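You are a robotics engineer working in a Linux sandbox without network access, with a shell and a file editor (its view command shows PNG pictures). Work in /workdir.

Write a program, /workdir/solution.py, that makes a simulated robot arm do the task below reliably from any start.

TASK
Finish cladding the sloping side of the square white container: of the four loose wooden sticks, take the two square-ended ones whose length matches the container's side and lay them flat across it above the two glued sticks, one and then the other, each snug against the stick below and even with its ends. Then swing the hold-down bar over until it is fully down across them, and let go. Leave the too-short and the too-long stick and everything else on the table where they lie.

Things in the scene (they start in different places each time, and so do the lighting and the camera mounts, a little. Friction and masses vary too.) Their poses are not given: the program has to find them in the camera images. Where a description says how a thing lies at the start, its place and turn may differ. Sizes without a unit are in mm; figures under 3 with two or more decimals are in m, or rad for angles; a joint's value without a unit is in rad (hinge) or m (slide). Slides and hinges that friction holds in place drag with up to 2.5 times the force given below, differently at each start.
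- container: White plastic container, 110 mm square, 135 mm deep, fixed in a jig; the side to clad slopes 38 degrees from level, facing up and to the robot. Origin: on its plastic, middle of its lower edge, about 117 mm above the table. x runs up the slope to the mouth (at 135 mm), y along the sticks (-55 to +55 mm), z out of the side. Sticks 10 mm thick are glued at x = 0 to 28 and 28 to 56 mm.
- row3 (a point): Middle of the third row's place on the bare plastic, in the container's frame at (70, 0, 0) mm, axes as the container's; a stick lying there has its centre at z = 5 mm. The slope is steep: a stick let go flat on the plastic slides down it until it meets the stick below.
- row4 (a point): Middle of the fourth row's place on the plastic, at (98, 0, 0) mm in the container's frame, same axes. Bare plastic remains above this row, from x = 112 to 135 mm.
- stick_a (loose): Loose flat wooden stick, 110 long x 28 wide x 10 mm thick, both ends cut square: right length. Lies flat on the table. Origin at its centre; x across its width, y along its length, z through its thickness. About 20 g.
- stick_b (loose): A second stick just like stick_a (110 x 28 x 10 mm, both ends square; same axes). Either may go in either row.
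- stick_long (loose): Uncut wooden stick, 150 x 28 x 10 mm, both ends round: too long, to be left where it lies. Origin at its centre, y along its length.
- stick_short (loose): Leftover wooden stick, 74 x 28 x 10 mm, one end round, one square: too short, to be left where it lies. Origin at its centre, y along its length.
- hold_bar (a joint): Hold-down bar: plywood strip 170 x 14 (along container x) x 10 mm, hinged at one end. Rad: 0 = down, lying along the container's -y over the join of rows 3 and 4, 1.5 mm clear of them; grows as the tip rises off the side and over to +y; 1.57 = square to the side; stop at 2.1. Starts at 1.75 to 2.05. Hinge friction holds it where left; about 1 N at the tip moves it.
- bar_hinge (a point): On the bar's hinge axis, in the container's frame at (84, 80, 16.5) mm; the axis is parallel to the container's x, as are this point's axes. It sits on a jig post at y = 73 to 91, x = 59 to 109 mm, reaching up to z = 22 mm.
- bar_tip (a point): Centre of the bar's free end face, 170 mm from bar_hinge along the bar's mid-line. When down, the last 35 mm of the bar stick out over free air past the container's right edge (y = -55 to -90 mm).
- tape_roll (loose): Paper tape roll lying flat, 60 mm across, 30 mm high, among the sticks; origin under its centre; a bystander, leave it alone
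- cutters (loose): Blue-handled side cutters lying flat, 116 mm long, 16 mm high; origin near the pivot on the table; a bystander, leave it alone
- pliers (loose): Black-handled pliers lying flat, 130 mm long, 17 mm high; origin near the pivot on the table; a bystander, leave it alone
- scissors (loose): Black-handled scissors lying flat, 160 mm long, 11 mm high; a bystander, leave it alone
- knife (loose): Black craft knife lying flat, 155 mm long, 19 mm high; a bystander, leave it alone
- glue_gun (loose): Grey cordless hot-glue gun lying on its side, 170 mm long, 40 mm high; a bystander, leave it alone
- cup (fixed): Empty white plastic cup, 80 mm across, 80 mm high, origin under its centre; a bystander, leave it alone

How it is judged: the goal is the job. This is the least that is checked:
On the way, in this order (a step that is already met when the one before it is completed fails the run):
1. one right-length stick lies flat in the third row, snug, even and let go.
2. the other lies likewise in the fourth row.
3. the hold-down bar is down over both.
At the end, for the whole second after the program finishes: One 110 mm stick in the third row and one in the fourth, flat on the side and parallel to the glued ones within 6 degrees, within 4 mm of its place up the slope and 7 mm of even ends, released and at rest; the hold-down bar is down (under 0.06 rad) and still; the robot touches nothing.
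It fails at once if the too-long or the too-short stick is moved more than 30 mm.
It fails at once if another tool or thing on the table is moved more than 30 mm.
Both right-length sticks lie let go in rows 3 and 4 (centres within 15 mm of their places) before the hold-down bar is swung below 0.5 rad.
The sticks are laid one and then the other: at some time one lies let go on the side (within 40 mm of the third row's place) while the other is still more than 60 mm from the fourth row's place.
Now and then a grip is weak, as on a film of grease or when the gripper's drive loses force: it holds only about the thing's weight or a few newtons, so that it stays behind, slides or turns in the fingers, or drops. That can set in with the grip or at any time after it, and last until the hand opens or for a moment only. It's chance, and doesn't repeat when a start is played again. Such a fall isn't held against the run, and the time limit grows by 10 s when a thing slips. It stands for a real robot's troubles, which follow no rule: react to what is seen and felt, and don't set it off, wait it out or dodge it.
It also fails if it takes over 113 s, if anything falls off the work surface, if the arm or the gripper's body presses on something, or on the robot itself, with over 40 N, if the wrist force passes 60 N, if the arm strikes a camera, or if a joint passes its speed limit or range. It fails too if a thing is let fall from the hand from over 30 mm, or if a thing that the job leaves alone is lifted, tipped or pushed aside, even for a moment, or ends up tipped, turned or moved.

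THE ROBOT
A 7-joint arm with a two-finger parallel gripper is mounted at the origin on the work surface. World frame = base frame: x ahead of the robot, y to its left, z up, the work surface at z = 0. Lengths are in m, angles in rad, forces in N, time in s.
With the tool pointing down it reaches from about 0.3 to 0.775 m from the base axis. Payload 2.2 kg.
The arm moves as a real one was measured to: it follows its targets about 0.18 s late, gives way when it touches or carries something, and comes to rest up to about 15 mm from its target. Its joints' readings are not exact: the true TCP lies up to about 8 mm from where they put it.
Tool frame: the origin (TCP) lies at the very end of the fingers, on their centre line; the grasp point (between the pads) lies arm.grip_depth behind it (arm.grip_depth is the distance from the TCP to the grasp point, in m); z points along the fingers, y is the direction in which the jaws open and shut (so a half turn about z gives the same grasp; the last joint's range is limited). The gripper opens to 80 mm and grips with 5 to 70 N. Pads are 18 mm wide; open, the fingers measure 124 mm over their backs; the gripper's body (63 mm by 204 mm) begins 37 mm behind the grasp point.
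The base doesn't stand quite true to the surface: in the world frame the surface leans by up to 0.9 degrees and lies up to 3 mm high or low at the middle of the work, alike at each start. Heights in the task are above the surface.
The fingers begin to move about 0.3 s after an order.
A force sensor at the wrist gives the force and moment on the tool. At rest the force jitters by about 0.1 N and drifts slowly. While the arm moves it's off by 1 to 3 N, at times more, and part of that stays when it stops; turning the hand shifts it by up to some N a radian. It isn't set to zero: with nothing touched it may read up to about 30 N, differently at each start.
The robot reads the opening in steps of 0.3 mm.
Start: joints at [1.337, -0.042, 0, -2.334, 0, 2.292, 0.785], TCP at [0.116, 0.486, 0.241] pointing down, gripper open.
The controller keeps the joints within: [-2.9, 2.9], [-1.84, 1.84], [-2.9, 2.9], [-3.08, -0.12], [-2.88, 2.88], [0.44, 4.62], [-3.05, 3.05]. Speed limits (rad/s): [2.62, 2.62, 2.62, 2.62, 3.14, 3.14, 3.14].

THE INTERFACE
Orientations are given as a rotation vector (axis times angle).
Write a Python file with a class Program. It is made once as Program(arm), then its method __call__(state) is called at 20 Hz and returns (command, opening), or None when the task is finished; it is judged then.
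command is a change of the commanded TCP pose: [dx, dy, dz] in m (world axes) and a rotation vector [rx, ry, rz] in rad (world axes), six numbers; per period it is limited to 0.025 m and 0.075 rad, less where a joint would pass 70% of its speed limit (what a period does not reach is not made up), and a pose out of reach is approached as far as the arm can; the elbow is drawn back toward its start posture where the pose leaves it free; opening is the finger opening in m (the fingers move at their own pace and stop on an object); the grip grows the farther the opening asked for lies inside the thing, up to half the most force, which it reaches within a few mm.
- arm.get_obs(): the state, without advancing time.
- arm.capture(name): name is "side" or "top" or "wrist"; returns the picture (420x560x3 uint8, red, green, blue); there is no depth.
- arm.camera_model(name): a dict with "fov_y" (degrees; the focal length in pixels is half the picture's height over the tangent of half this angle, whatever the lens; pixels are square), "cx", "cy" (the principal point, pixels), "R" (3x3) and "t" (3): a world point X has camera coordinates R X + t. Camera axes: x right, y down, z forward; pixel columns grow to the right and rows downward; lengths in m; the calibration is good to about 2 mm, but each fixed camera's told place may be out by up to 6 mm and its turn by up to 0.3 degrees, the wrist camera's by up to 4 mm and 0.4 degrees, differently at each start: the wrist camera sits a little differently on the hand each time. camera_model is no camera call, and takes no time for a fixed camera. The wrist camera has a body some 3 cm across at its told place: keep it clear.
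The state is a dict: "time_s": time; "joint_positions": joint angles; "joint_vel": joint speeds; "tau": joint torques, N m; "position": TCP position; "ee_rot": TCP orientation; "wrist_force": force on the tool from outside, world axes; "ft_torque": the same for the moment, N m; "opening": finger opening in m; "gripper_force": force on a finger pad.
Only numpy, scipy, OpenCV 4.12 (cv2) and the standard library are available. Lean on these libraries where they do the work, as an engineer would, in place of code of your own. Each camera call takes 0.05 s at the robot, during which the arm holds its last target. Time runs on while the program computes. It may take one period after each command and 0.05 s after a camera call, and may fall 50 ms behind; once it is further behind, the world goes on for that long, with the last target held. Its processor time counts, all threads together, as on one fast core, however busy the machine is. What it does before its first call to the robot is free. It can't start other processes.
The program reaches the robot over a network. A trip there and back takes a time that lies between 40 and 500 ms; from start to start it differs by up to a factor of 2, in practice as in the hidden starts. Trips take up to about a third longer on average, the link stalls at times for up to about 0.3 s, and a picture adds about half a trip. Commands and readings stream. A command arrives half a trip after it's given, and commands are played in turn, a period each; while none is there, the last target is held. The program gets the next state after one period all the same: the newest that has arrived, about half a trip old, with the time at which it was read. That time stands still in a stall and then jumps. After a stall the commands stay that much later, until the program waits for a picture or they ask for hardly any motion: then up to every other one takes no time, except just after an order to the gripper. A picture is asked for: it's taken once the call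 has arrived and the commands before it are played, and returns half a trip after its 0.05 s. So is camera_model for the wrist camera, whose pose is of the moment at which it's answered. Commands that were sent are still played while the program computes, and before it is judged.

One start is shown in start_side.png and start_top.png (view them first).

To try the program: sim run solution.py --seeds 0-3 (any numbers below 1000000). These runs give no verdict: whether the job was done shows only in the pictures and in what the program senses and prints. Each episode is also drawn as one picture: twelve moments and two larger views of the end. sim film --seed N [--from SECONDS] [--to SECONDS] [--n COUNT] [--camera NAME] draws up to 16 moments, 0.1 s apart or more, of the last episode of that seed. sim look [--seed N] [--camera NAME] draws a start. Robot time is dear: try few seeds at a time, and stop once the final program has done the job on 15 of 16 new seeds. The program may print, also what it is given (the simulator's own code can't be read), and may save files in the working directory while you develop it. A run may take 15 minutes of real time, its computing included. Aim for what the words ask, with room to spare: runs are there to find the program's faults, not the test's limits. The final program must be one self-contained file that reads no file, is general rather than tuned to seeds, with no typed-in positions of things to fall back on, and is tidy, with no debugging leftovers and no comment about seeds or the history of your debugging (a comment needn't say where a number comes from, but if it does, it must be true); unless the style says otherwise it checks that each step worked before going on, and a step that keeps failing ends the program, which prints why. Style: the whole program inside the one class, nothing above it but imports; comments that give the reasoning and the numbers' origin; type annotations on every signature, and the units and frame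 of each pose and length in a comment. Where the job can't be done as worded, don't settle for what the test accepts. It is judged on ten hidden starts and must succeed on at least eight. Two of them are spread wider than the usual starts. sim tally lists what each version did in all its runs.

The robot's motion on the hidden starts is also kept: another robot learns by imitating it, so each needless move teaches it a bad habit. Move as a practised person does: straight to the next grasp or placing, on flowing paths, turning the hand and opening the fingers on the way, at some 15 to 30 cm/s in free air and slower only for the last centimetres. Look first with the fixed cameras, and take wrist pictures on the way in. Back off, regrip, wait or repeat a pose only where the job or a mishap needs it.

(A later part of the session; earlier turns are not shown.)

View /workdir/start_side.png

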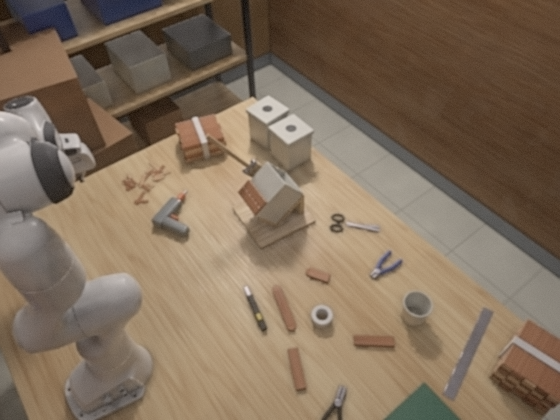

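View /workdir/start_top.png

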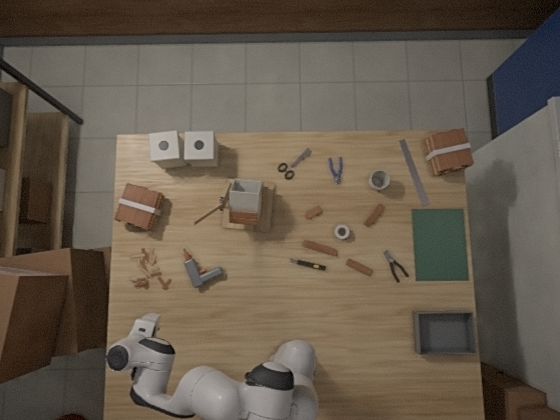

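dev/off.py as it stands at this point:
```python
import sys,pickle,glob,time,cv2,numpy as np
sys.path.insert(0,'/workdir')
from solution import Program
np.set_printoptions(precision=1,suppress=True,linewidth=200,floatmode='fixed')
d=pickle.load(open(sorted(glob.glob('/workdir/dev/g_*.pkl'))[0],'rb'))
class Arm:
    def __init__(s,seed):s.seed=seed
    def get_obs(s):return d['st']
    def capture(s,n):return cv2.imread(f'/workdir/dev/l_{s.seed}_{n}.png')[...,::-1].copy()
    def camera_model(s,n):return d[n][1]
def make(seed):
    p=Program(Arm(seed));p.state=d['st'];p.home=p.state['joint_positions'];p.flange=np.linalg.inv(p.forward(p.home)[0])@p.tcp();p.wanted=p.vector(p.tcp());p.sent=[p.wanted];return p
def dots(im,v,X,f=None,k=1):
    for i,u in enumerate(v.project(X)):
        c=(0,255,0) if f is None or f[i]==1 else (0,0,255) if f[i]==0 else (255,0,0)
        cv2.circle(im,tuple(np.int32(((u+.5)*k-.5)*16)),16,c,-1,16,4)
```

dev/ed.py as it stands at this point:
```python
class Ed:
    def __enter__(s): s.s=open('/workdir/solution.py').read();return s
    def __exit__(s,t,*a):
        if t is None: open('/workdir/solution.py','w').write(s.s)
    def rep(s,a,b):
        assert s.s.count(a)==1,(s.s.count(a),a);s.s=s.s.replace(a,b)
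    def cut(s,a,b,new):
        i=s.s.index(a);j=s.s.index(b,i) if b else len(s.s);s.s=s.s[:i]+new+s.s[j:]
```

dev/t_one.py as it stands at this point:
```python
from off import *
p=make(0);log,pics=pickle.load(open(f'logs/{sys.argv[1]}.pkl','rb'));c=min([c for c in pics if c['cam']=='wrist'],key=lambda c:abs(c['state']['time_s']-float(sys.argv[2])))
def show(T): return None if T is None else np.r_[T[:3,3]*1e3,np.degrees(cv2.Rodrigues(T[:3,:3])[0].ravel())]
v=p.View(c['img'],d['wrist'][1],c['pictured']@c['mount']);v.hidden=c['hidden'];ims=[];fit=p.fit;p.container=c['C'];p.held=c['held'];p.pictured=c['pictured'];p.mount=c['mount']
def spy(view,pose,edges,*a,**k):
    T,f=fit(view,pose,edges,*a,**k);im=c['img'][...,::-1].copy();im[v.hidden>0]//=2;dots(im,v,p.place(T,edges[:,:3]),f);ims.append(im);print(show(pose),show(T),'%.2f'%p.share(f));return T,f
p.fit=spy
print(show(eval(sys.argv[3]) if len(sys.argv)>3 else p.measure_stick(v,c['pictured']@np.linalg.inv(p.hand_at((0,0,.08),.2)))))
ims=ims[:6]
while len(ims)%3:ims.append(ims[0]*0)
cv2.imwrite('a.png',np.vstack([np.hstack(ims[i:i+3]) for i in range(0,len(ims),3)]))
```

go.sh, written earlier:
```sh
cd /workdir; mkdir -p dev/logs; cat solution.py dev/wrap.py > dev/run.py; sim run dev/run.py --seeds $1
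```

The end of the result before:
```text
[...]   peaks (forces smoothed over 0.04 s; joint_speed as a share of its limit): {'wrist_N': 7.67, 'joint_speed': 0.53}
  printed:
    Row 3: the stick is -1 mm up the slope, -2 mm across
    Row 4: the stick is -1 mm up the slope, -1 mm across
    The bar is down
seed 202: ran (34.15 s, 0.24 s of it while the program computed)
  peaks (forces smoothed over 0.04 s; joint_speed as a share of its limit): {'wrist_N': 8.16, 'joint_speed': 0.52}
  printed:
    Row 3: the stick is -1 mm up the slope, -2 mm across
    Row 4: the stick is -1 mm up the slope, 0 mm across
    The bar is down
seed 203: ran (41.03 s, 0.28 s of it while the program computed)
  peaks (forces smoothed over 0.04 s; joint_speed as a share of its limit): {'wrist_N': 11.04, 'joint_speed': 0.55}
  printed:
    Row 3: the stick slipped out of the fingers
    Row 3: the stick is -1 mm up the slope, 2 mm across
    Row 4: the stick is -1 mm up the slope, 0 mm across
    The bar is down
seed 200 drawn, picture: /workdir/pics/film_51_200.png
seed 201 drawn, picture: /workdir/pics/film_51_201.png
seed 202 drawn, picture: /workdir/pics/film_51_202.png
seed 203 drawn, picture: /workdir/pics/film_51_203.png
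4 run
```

```bash
cd /workdir && sim run solution.py --seeds 204-209
```

```text
seed 204: ran (35.42 s, 0.33 s of it while the program computed)
  peaks (forces smoothed over 0.04 s; joint_speed as a share of its limit): {'wrist_N': 7.99, 'joint_speed': 0.54}
  printed:
    Row 3: the stick is -1 mm up the slope, 1 mm across
    Row 4: the stick is -1 mm up the slope, 0 mm across
    The bar is down
seed 205: ran (33.78 s, 0.3 s of it while the program computed)
  peaks (forces smoothed over 0.04 s; joint_speed as a share of its limit): {'wrist_N': 7.94, 'joint_speed': 0.51}
  printed:
    Row 3: the stick is -1 mm up the slope, 2 mm across
    Row 4: the stick is -1 mm up the slope, 0 mm across
    The bar is down
seed 206: ran (20.81 s, 0.82 s of it while the program computed)
  peaks (forces smoothed over 0.04 s; joint_speed as a share of its limit): {'wrist_N': 16.26, 'joint_speed': 0.53}
  printed:
    Row 3: the stick is -1 mm up the slope, 1 mm across
    Stopped: no right-length stick is in sight with room for the hand
seed 207: ran (35.83 s, 0.24 s of it while the program computed)
  peaks (forces smoothed over 0.04 s; joint_speed as a share of its limit): {'wrist_N': 9.56, 'joint_speed': 0.39}
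  printed:
    Row 3: the stick is -1 mm up the slope, 0 mm across
    Row 4: the stick is 0 mm up the slope, -1 mm across
    The bar is down
seed 208: ran (41.09 s, 0.24 s of it while the program computed)
  peaks (forces smoothed over 0.04 s; joint_speed as a share of its limit): {'wrist_N': 10.45, 'joint_speed': 0.55}
  printed:
    Row 3: the stick is -8 mm up the slope, 0 mm across
    Row 3: the stick is -1 mm up the slope, 2 mm across
    Row 4: the stick is -1 mm up the slope, -2 mm across
    The bar is down
seed 209: ran (37.66 s, 0.24 s of it while the program computed)
  peaks (forces smoothed over 0.04 s; joint_speed as a share of its limit): {'wrist_N': 9.41, 'joint_speed': 0.46}
  printed:
    Row 3: the stick slipped out of the fingers
    Row 3: the stick is -1 mm up the slope, 1 mm across
    Row 4: the stick is -1 mm up the slope, 1 mm across
    The bar is down
seed 204 drawn, picture: /workdir/pics/film_57_204.png
seed 205 drawn, picture: /workdir/pics/film_57_205.png
seed 206 drawn, picture: /workdir/pics/film_57_206.png
seed 207 drawn, picture: /workdir/pics/film_57_207.png
seed 208 drawn, picture: /workdir/pics/film_57_208.png
seed 209 drawn, picture: /workdir/pics/film_57_209.png
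6 run
```

```bash
cd /workdir && sim film --seed 208 --from 11.5 --to 16 --n 16 --camera wrist; cp pics/$(ls -t pics | head -1) dev/b.png; sim look --seed 206 --camera top
```

View /workdir/pics/film_57_206.png

View /workdir/dev/b.png

```text
picture: /workdir/pics/part_5_208.png
picture: /workdir/pics/look_184.png
```

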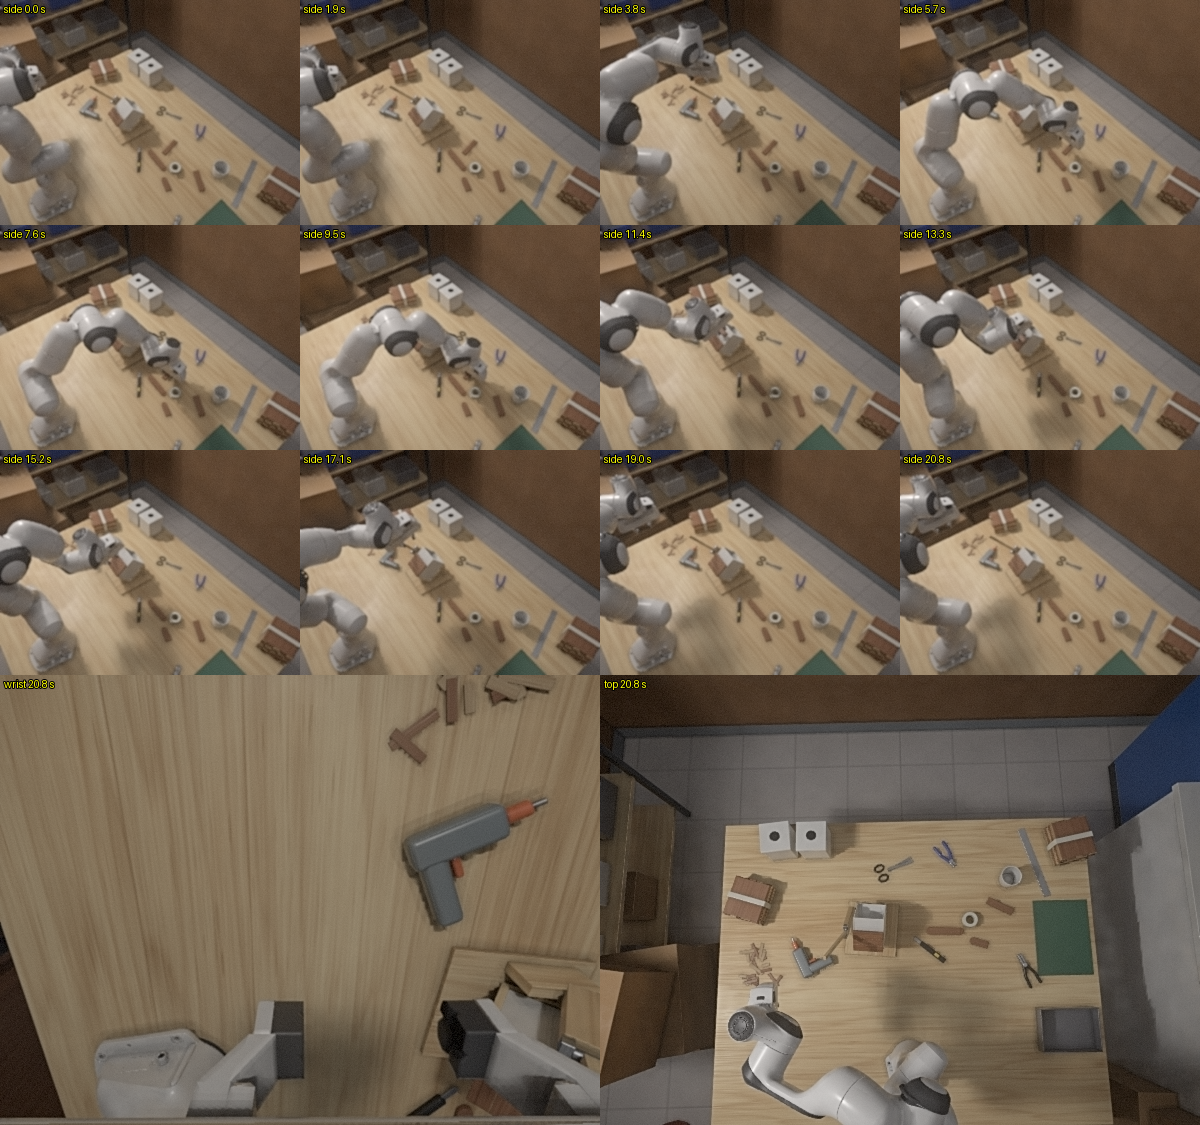

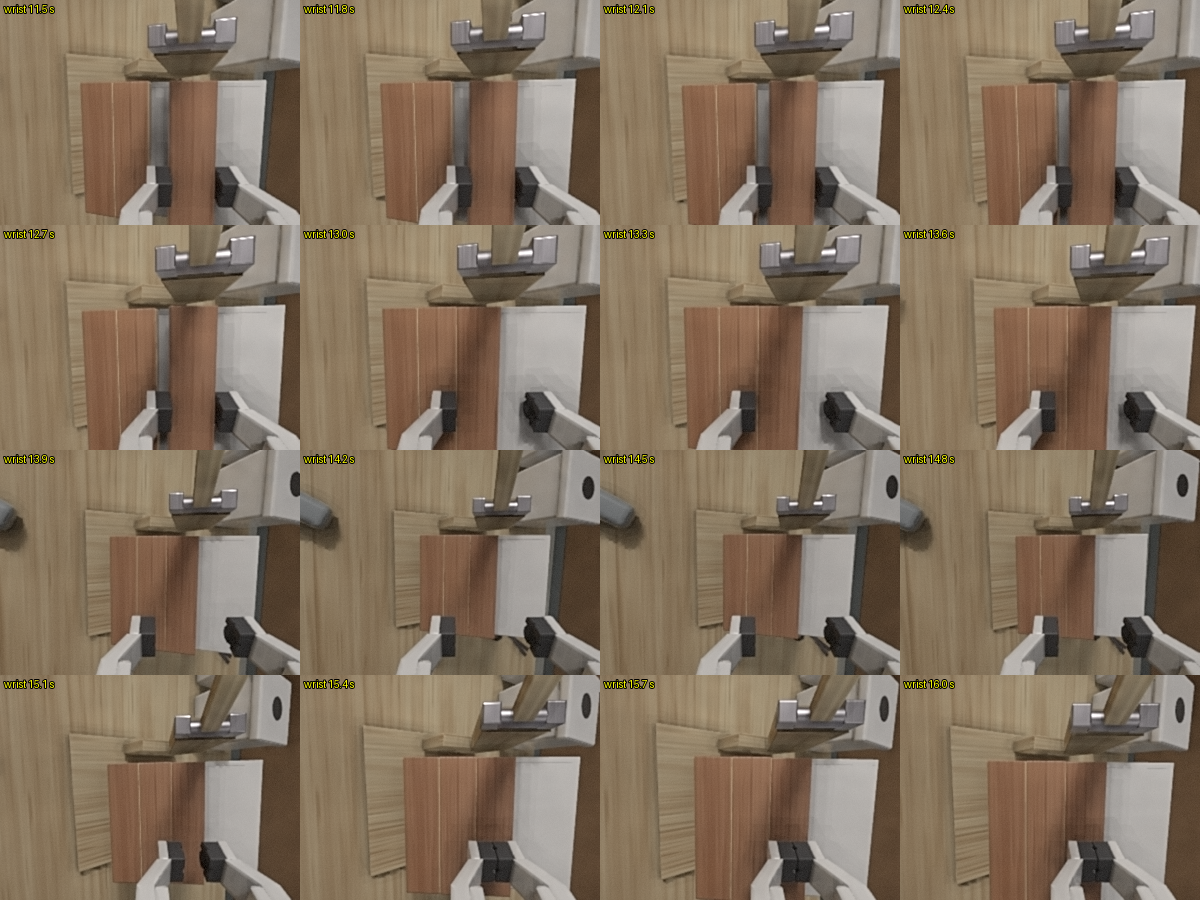

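```bash
cd /workdir && cp pics/look_184.png dev/l_206_top.png && sim look --seed 206 --camera wrist && cp pics/$(ls -t pics | head -1) dev/l_206_wrist.png; bash dev/go.sh 208 | grep "cont\|LAID\|log"; cd dev; python - <<'E'
from off import *
p=make(206);p.calibrate_wrist_camera();v=p.look('top');p.find_container(v);p.find_cup(v);p.find_clutter(v)
for T in p.right_sticks(v):print(T[:3,3]*1e3,p.place(np.linalg.inv(T),np.r_[p.cup,0])*1e3,p.plan_grasp(T) is not None)
S=pickle.load(open('scenes.pkl','rb'));print(np.sort([np.linalg.norm(T[:2,3]-s[1])*1e3 for s in S for T in s[3]])[:12])
E
```

```text
picture: /workdir/pics/look_185.png
    10.5 cont [2.4, 4.1, 5.5, -0.3, -0.0, -0.5]
    14.2 cont [3.5, -1.4, 13.0, -0.2, -0.0, -0.3]
    14.2 LAID 3 [62.1, -0.0, 5.0, 0.0, -0.0, 0.2]
    19.9 cont [-1.5, 0.6, -0.6, 0.0, 0.0, -0.0]
    19.9 LAID 3 [68.5, 2.4, 5.0, 0.0, -0.0, -0.2]
    30.3 cont [1.5, -0.7, -1.8, -0.2, 0.0, -0.3]
    33.4 cont [-4.0, 0.9, -3.0, 0.3, -0.0, 0.3]
    33.4 LAID 4 [97.3, -2.3, 5.0, 0.0, -0.0, 0.0]
    log 1799224659868 trip 0.29
[ 564.1 -379.4    5.0] [-108.0  -21.8   -5.0] False
[ 577.1 -138.7    5.0] [-284.7  -34.5   -5.0] True
[101.1 110.3 112.1 115.6 115.6 118.1 118.5 120.1 121.8 131.7 140.4 146.8]
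```

```bash
cd /workdir && cat > dev/e15.py <<'E'
import sys; sys.path.insert(0,'dev')
from ed import Ed
with Ed() as e:
    R=e.rep
    R("np.radians((0, 8, 16)), np.arange(-4, 3) * 0.009","np.radians((0, 8, 16, 26, 36)), np.arange(-5, 3) * 0.009")
    R('''        camera off the raised bar at the placing.  A grip at the middle is preferred.
''','''        camera off the raised bar at the placing.  More of both takes the gripper's body past
        the cup.  A grip at the middle with little lean is preferred, as it holds best.
''')
    R('''            if excess > 0.009:
                continue
            offset = grip[1, 3] = offset - max(excess, 0)
''','''            offset = grip[1, 3] = offset - max(excess, 0)
            end = self.place(np.linalg.inv(grip @ self.mount), self.STICK * (0, 1, 1))  # m, camera frame
            if excess > 0.009 or -end[1] / end[2] > np.tan(np.radians(30)):  # the picture ends at 32 degrees
                continue
''')
    R('''            cost = (35 * abs(offset) + 250 * (max(0.025 - tall, 0) + max(0.012 - flat, 0))
                    + self.awkwardness(tcp, lean))''','''            cost = (35 * abs(offset) + 10 * max(lean - leans[2], 0) + self.awkwardness(tcp, lean)
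                    + 250 * (max(0.022 - tall, 0) + max(0.012 - flat, 0)))''')
    R('''        if covered:
            bare = 2 * self.STICK[0] * (rows + 1)  # m, container x
            edges = edges[(edges[:, 0] < self.GLUED_TOP - 0.002) | (edges[:, 0] > bare + 0.003)]
        fits = [self.fit(view, self.container, edges, (0.01, 0.01, 0.01, 0.002, 0.002, 0.03), reaches)
                for reaches in ((12, 6, 3, 2), (40, 24, 12, 6, 3, 2))]''','''        spread, searches = (0.01, 0.01, 0.01, 0.002, 0.002, 0.03), [(12, 6, 3, 2), (40, 24, 12, 6, 3, 2)]
        if covered:
            # With the upper edge covered, a mouth that blends into the grey floor behind it would
            # spoil the scale, so it is left out.
            x, bare = edges[:, 0], 2 * self.STICK[0] * (rows + 1)  # m, container frame
            edges = edges[(x < self.GLUED_TOP - 0.002) | (x > bare + 0.003) & (x < self.MOUTH)]
        fits = [self.fit(view, self.container, edges, spread, reaches) for reaches in searches]''')
E
python dev/e15.py; cd dev; cat > t_l2.py <<'E'
from off import *
p=make(0);o=[]
for f in sorted(glob.glob('logs/*'))[17:]:
  log,pics=pickle.load(open(f,'rb'));row=3
  for c in pics[2:]:
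    if c['cam']!='wrist':continue
    b=[l for l in log if l['time_s']<c['state']['time_s']-.01][-2]
    if 'even_up' not in b['tag']:continue
    v=p.View(c['img'],d['wrist'][1],c['pictured']@c['mount']);v.hidden=c['hidden'];p.container=c['C']
    row=3 if p.place(np.linalg.inv(c['C']),c['state']['position'])[0]<.092 else 4
    B=p.measure_laid(v,row);C=p.measure_container(v,row-1,covered=True)
    o.append('None' if B is None else '%.1f/%.1f/%s'%((B-p.row_pose(row))[0,3]*1e3,B[1,3]*1e3,'-' if C is None else '%.0f'%((np.linalg.inv(c['C'])@C)[2,3]*1e3)))
print(*o)
E
python t_l2.py; git -C .. status >/dev/null 2>&1; python - <<'E'
from off import *
p=make(206);p.calibrate_wrist_camera();v=p.look('top');p.find_container(v);p.find_cup(v);p.find_clutter(v)
def sh(pl):
    return None if pl is None else 'c%.1f off%d lean%d tall%d'%(pl[0],pl[2][1,3]*1e3,round(np.degrees(np.arcsin(pl[2][1,2]))),1e3*p.clearance(p.place(pl[1]@pl[2],p.hand_points(.046))).min())
t=time.process_time();print([sh(p.plan_grasp(T)) for T in p.right_sticks(v)],time.process_time()-t)
for k,s in enumerate(pickle.load(open('scenes.pkl','rb'))):
    p.container,p.cup,p.clutter,Ts,p.mount=s
    for T in Ts:
        pl=p.plan_grasp(T)
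        if pl is None or pl[0]>3.5 or pl[2][1,2]>.3:print(k,sh(pl),p.place(np.linalg.inv(T),np.r_[p.cup,0])[:2]*1e3)
p.clutter*=0;T=p.pose((.6,-.3,.005));
for x in(.095,.105,.12):
    for y in(0,.01,.03):p.cup=T[:2,3]+(x,y);print(x,y,sh(p.plan_grasp(T)))
E
```

```text
0.1/2.1/-1 -1.0/1.1/1 -0.1/0.7/-4 -1.0/-3.0/-3 -0.5/-1.7/-2 -1.1/-1.6/-4 -0.3/-2.7/-8 -1.2/1.1/-1 -1.3/1.1/1 -0.5/-0.1/-2 -0.7/0.6/-0 None -0.9/0.3/-4 -1.5/0.2/2 -2.7/0.4/3 -1.0/3.1/-4 -1.1/1.7/1 -1.5/0.6/2 0.1/-1.0/-4 -1.3/2.0/4 0.2/1.2/-1 -1.2/2.2/-0 0.6/-0.4/-3 0.0/-1.0/-3 -0.4/1.1/-2 -1.5/-0.7/-1 0.4/0.9/-5 -1.8/-0.9/3 None None -0.3/-0.7/-5 -1.3/5.6/-1 -0.5/-5.1/-0 -1.3/-22.6/-7 -0.4/-0.9/-5 -1.2/5.8/1 0.2/1.5/-1 -11.4/-14.8/-5 -0.0/-13.2/-3 -0.1/-1.1/-2 -1.5/7.6/2 -0.6/2.6/-8 -2.0/7.4/3 -0.4/1.3/-0 -1.4/-20.3/-0 -0.9/-0.2/-0 -1.7/6.1/3 0.1/2.1/3 -0.8/-22.4/0 -0.4/-1.4/1 -0.8/7.1/-2 -1.0/3.3/-3 -0.8/-21.1/-2 -0.1/0.2/-2 -1.4/1.4/1 -0.4/-0.5/-4 -2.2/0.6/1 -0.5/-0.0/-5 -0.6/0.2/-2 -0.6/3.3/-2 -0.5/-2.3/-3
['c4.7 off-45 lean26 tall18', 'c1.8 off-19 lean0 tall105'] 0.1748933800000001
4 c3.9 off-36 lean0 tall27 [169.9 -35.1]
9 c4.3 off0 lean16 tall21 [-77.0 -79.0]
20 c3.8 off-26 lean0 tall12 [-153.1   15.9]
28 c3.7 off-9 lean26 tall25 [ 76.7 -65.8]
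38 c4.2 off-45 lean16 tall107 [  58.2 -174.6]
39 c4.4 off-19 lean0 tall22 [  24.9 -112.9]
47 c2.9 off0 lean26 tall39 [ 84.5 -87.7]
0.095 0 c8.9 off-45 lean36 tall6
0.095 0.01 c6.4 off-45 lean36 tall16
0.095 0.03 c3.4 off-45 lean26 tall26
0.105 0 c9.0 off-45 lean36 tall6
0.105 0.01 c6.5 off-45 lean36 tall16
0.105 0.03 c3.4 off-45 lean26 tall26
0.12 0 c8.2 off-45 lean36 tall9
0.12 0.01 c5.8 off-45 lean36 tall18
0.12 0.03 c3.4 off-45 lean26 tall28
```

```bash
cd /workdir && bash dev/go.sh 206; (sed 's/np.radians((0, 8, 16, 26, 36)), np.arange(-5, 3) \* 0.009/np.radians((36, 36, 36)), np.array([-0.045])/' solution.py; cat dev/wrap.py) > dev/runlean.py; sim run dev/runlean.py --seeds 28,29
```

```text
seed 206: ran (35.56 s, 0.42 s of it while the program computed)
  peaks (forces smoothed over 0.04 s; joint_speed as a share of its limit): {'wrist_N': 20.61, 'joint_speed': 0.59}
  printed:
    1.0 GRASP at [589.9, -135.0, 5.0, 0.0, 0.0, -80.2] off -19 lean 0 yaw 10 C [408.4, 146.7, 0.0, 0.0, 0.0, -4.8]
    6.2 stick [599.2, -138.1, 6.7, -0.0, 0.0, -79.9] d [4.6, 8.7, 1.7, -0.0, -0.0, 0.3]
    7.7 land 1.5s err(tool) [0.6, 0.5, -4.3, 0.0, -0.2, -0.6] h 4.3 F -0.2
    11.8 held [0.0, -17.9, -2.5] change [-0.2, -0.4, 1.6, 0.6, 0.0, 1.3]
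    11.8 cont [-7.6, 8.3, 3.4, -0.5, -0.0, -0.6]
    13.0 land 1.3s err(tool) [-1.5, -1.0, -4.4, 0.1, -0.2, 0.2] h 3.5 F 0.1
    14.9 cont [3.8, -1.5, 1.8, 0.3, -0.0, 0.3]
    14.9 LAID 3 [68.1, 1.5, 5.0, -0.0, -0.0, -0.2]
    Row 3: the stick is -2 mm up the slope, 2 mm across
    14.9 GRASP at [587.1, -378.7, 5.0, -0.0, 0.0, -27.0] off -45 lean 26 yaw 63 C [410.4, 152.5, 0.0, 0.0, 0.0, -5.6]
    18.5 stick [583.0, -383.2, 8.8, 0.0, -0.0, -27.7] d [-1.6, -5.9, 3.8, 0.0, -0.0, -0.6]
    20.4 land 1.9s err(tool) [1.7, 0.4, -3.9, 0.0, -0.0, -0.0] h 4.3 F -0.0
    24.8 held [0.0, -45.0, 0.5] change [-1.1, 1.3, 1.6, -0.0, -0.1, 1.3]
    24.8 cont [5.1, -7.1, 1.6, 0.1, 0.0, 0.1]
    26.0 land 1.2s err(tool) [0.2, -2.1, -2.5, 0.6, 0.1, -0.0] h 1.1 F 0.2
    27.9 cont [-2.9, 1.0, -2.6, 0.1, -0.0, 0.1]
    27.9 LAID 4 [97.2, 0.5, 5.0, -0.0, 0.0, 0.1]
    Row 4: the stick is -1 mm up the slope, 1 mm across
    34.2 bar True
    The bar is down
    log 1799224733836 trip 0.26
seed 206 drawn, picture: /workdir/pics/film_59_206.png
1 run
seed 28: ran (35.16 s, 0.28 s of it while the program computed)
  peaks (forces smoothed over 0.04 s; joint_speed as a share of its limit): {'wrist_N': 7.96, 'joint_speed': 0.6}
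  printed:
    0.7 GRASP at [692.2, -15.3, 5.0, 0.0, 0.0, 18.4] off -45 lean 36 yaw 108 C [465.4, 188.3, 0.0, 0.0, 0.0, -12.7]
    5.4 stick [700.1, -23.5, 4.9, -0.0, 0.0, 16.5] d [4.8, -10.3, -0.1, -0.0, 0.0, -1.9]
    7.4 land 2.0s err(tool) [2.4, 1.9, -3.8, 0.0, 0.2, -0.2] h 4.5 F 2.4
    11.2 held [0.0, -45.9, 5.0] change [-0.2, 0.2, -0.7, -4.8, 0.0, 0.1]
    11.2 cont [-3.3, 1.6, 2.2, -0.5, -0.0, -0.7]
    12.4 land 1.2s err(tool) [-0.2, 0.8, -3.9, 0.6, -0.8, 0.1] h 2.8 F 0.4
    14.0 cont [-0.2, -0.5, 2.8, 0.2, -0.0, 0.3]
    14.0 LAID 3 [69.4, 0.9, 5.0, -0.0, -0.0, -0.3]
    Row 3: the stick is -1 mm up the slope, 1 mm across
    14.0 GRASP at [633.2, -297.9, 5.0, -0.0, -0.0, -157.5] off -45 lean 36 yaw -67 C [469.8, 182.5, 0.0, 0.0, 0.0, -13.6]
    17.8 stick [632.9, -292.7, 7.3, 0.0, 0.0, -159.5] d [-1.7, -4.8, 2.3, -0.0, 0.0, -2.0]
    19.2 land 1.5s err(tool) [3.7, -1.0, -2.3, -0.1, 0.3, -0.1] h 4.0 F 0.2
    24.3 held [0.0, -43.8, 1.6] change [1.2, -2.3, 1.8, 2.1, 0.1, -1.1]
    24.3 cont [3.5, 0.9, 2.9, -0.2, 0.0, -0.3]
    25.5 land 1.2s err(tool) [2.4, 1.3, -0.9, 0.4, 0.1, -0.0] h 2.5 F -0.1
    27.3 cont [-2.4, -0.1, -0.7, 0.2, -0.0, 0.2]
    27.3 LAID 4 [96.9, 0.1, 5.0, -0.0, -0.0, -0.1]
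    Row 4: the stick is -1 mm up the slope, 0 mm across
    33.8 bar True
    The bar is down
    log 1799224777510 trip 0.18
seed 29: ran (61.96 s, 0.28 s of it while the program computed)
  peaks (forces smoothed over 0.04 s; joint_speed as a share of its limit): {'wrist_N': 27.92, 'joint_speed': 0.66}
  printed:
    0.9 GRASP at [544.1, -12.9, 5.0, -0.0, 0.0, 7.7] off -45 lean 36 yaw 98 C [392.0, 194.2, 0.0, 0.0, 0.0, -6.7]
    5.7 stick [549.9, -17.1, 3.4, -0.0, 0.0, 6.6] d [5.2, -5.0, -1.6, -0.0, 0.0, -1.1]
    7.5 land 1.7s err(tool) [2.1, 0.5, -3.3, 0.0, 0.0, -0.7] h 3.9 F -0.3
    11.4 held [0.0, -45.8, 3.2] change [-1.2, 1.3, 2.6, -0.6, 0.0, 0.8]
    11.4 cont [-4.8, 0.9, 1.3, -0.1, -0.0, -0.1]
    12.8 land 1.3s err(tool) [1.0, 0.9, -2.8, 0.5, 0.1, 0.1] h 3.0 F 0.1
    14.6 cont [0.2, 1.8, -0.3, 0.1, -0.0, 0.2]
    14.6 LAID 3 [69.9, -1.7, 5.0, -0.0, 0.0, 0.0]
    Row 3: the stick is 0 mm up the slope, -2 mm across
    14.6 GRASP at [701.8, -127.3, 5.0, 0.0, 0.0, -65.9] off -45 lean 36 yaw 24 C [393.4, 191.4, 0.0, 0.0, 0.0, -6.9]
    17.3 stick [701.9, -125.9, 13.2, -0.0, 0.0, -65.1] d [-1.3, 0.7, 8.2, -0.0, 0.0, 0.7]
    18.7 land 1.4s err(tool) [2.8, 0.8, -3.4, 0.2, -0.4, 0.1] h 4.4 F -0.2
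    22.6 held [0.0, -42.5, 1.7] change [-1.6, 0.4, -2.0, -1.1, -0.0, 1.0]
    22.6 cont None
    Row 4: the wrist camera doesn't show the container where it should be
    28.7 land 3.2s err(tool) [2.2, 0.4, -1.8, 0.0, 0.1, 0.0] h 2.7 F 0.1
    30.0 GRASP at [701.9, -125.9, 13.2, -0.0, 0.0, -65.1] off -45 lean 36 yaw 25 C [393.4, 191.4, 0.0, 0.0, 0.0, -6.9]
    31.2 stick [704.4, -127.3, 10.4, -0.0, 0.0, -65.6] d [2.4, 1.7, -2.8, -0.0, -0.0, -0.4]
    32.9 land 1.6s err(tool) [2.2, -0.7, -3.8, 0.2, -0.2, 0.1] h 4.4 F -0.0
    36.7 held [0.0, -43.1, 0.5] change [-1.7, 1.1, 2.1, 0.2, -0.0, 1.1]
    36.7 cont None
    Row 4: the wrist camera doesn't show the container where it should be
    43.0 land 3.4s err(tool) [2.0, 0.3, -1.8, 0.0, 0.1, -0.1] h 2.6 F 0.4
    44.3 GRASP at [704.4, -127.3, 10.4, -0.0, 0.0, -65.6] off -45 lean 36 yaw 24 C [393.4, 191.4, 0.0, 0.0, 0.0, -6.9]
    45.6 stick [706.6, -127.8, 10.3, -0.0, 0.0, -65.4] d [1.4, 1.8, -0.1, 0.0, 0.0, 0.2]
    47.3 land 1.7s err(tool) [2.3, -1.0, -3.6, 0.3, -0.1, 0.3] h 4.3 F -0.3
    51.2 held [0.0, -44.8, 1.0] change [-1.3, -0.5, 2.9, 1.1, -0.0, 0.7]
    51.2 cont [4.2, 1.8, 0.9, -0.2, 0.0, -0.2]
    52.6 land 1.5s err(tool) [0.2, 1.3, -3.1, 0.0, 0.2, -0.3] h 3.0 F 0.2
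    54.5 cont [-2.6, 3.1, -1.3, 0.2, -0.0, 0.3]
    54.5 LAID 4 [97.5, -3.3, 5.0, -0.0, -0.0, -0.3]
    Row 4: the stick is 0 mm up the slope, -3 mm across
    60.6 bar True
    The bar is down
    log 1799224807766 trip 0.24
seed 28 drawn, picture: /workdir/pics/film_61_28.png
seed 29 drawn, picture: /workdir/pics/film_61_29.png
2 run
```

```bash
cd /workdir/dev; python - <<'E'
import pickle,numpy as np
for f in('1799224733836','1799224807766'):
    log,_=pickle.load(open(f'logs/{f}.pkl','rb'));F=np.array([l['wrist_force'] for l in log]);d=np.linalg.norm(F-np.median(F,0),axis=1)
    print([(round(log[i]['time_s'],1),log[i]['tag'],round(d[i])) for i in np.argsort(-d)[:4]])
E
python t_one.py 1799224807766 22.6 "(v.hide(p.place(p.pictured@p.measure_held(v),p.lattice(-p.STICK-.001,p.STICK+.001))),p.measure_container(v,3))[1]"
```

View /workdir/dev/a.png

```text
[(13.8, 'clad/even_up/rise/move', 20), (13.7, 'clad/even_up/rise/move', 20), (13.7, 'clad/even_up/rise/move', 19), (13.9, 'clad/even_up/rise/move', 19)]
[(59.8, 'close_bar/rise/move', 29), (59.7, 'close_bar/rise/move', 27), (59.8, 'close_bar/rise/move', 25), (59.7, 'close_bar/rise/move', 25)]
[463.2 183.0 245.7  -1.1 -25.9  -6.6] [462.6 183.5 243.2  -2.4 -25.8  -5.8] 0.98
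[393.4 191.4 115.1  -2.3 -38.0  -6.6] [394.8 192.7 121.3  -2.2 -38.0  -6.4] 0.76
[393.4 191.4 115.1  -2.3 -38.0  -6.6] [394.8 192.7 121.3  -2.2 -38.0  -6.4] 0.76
None
```

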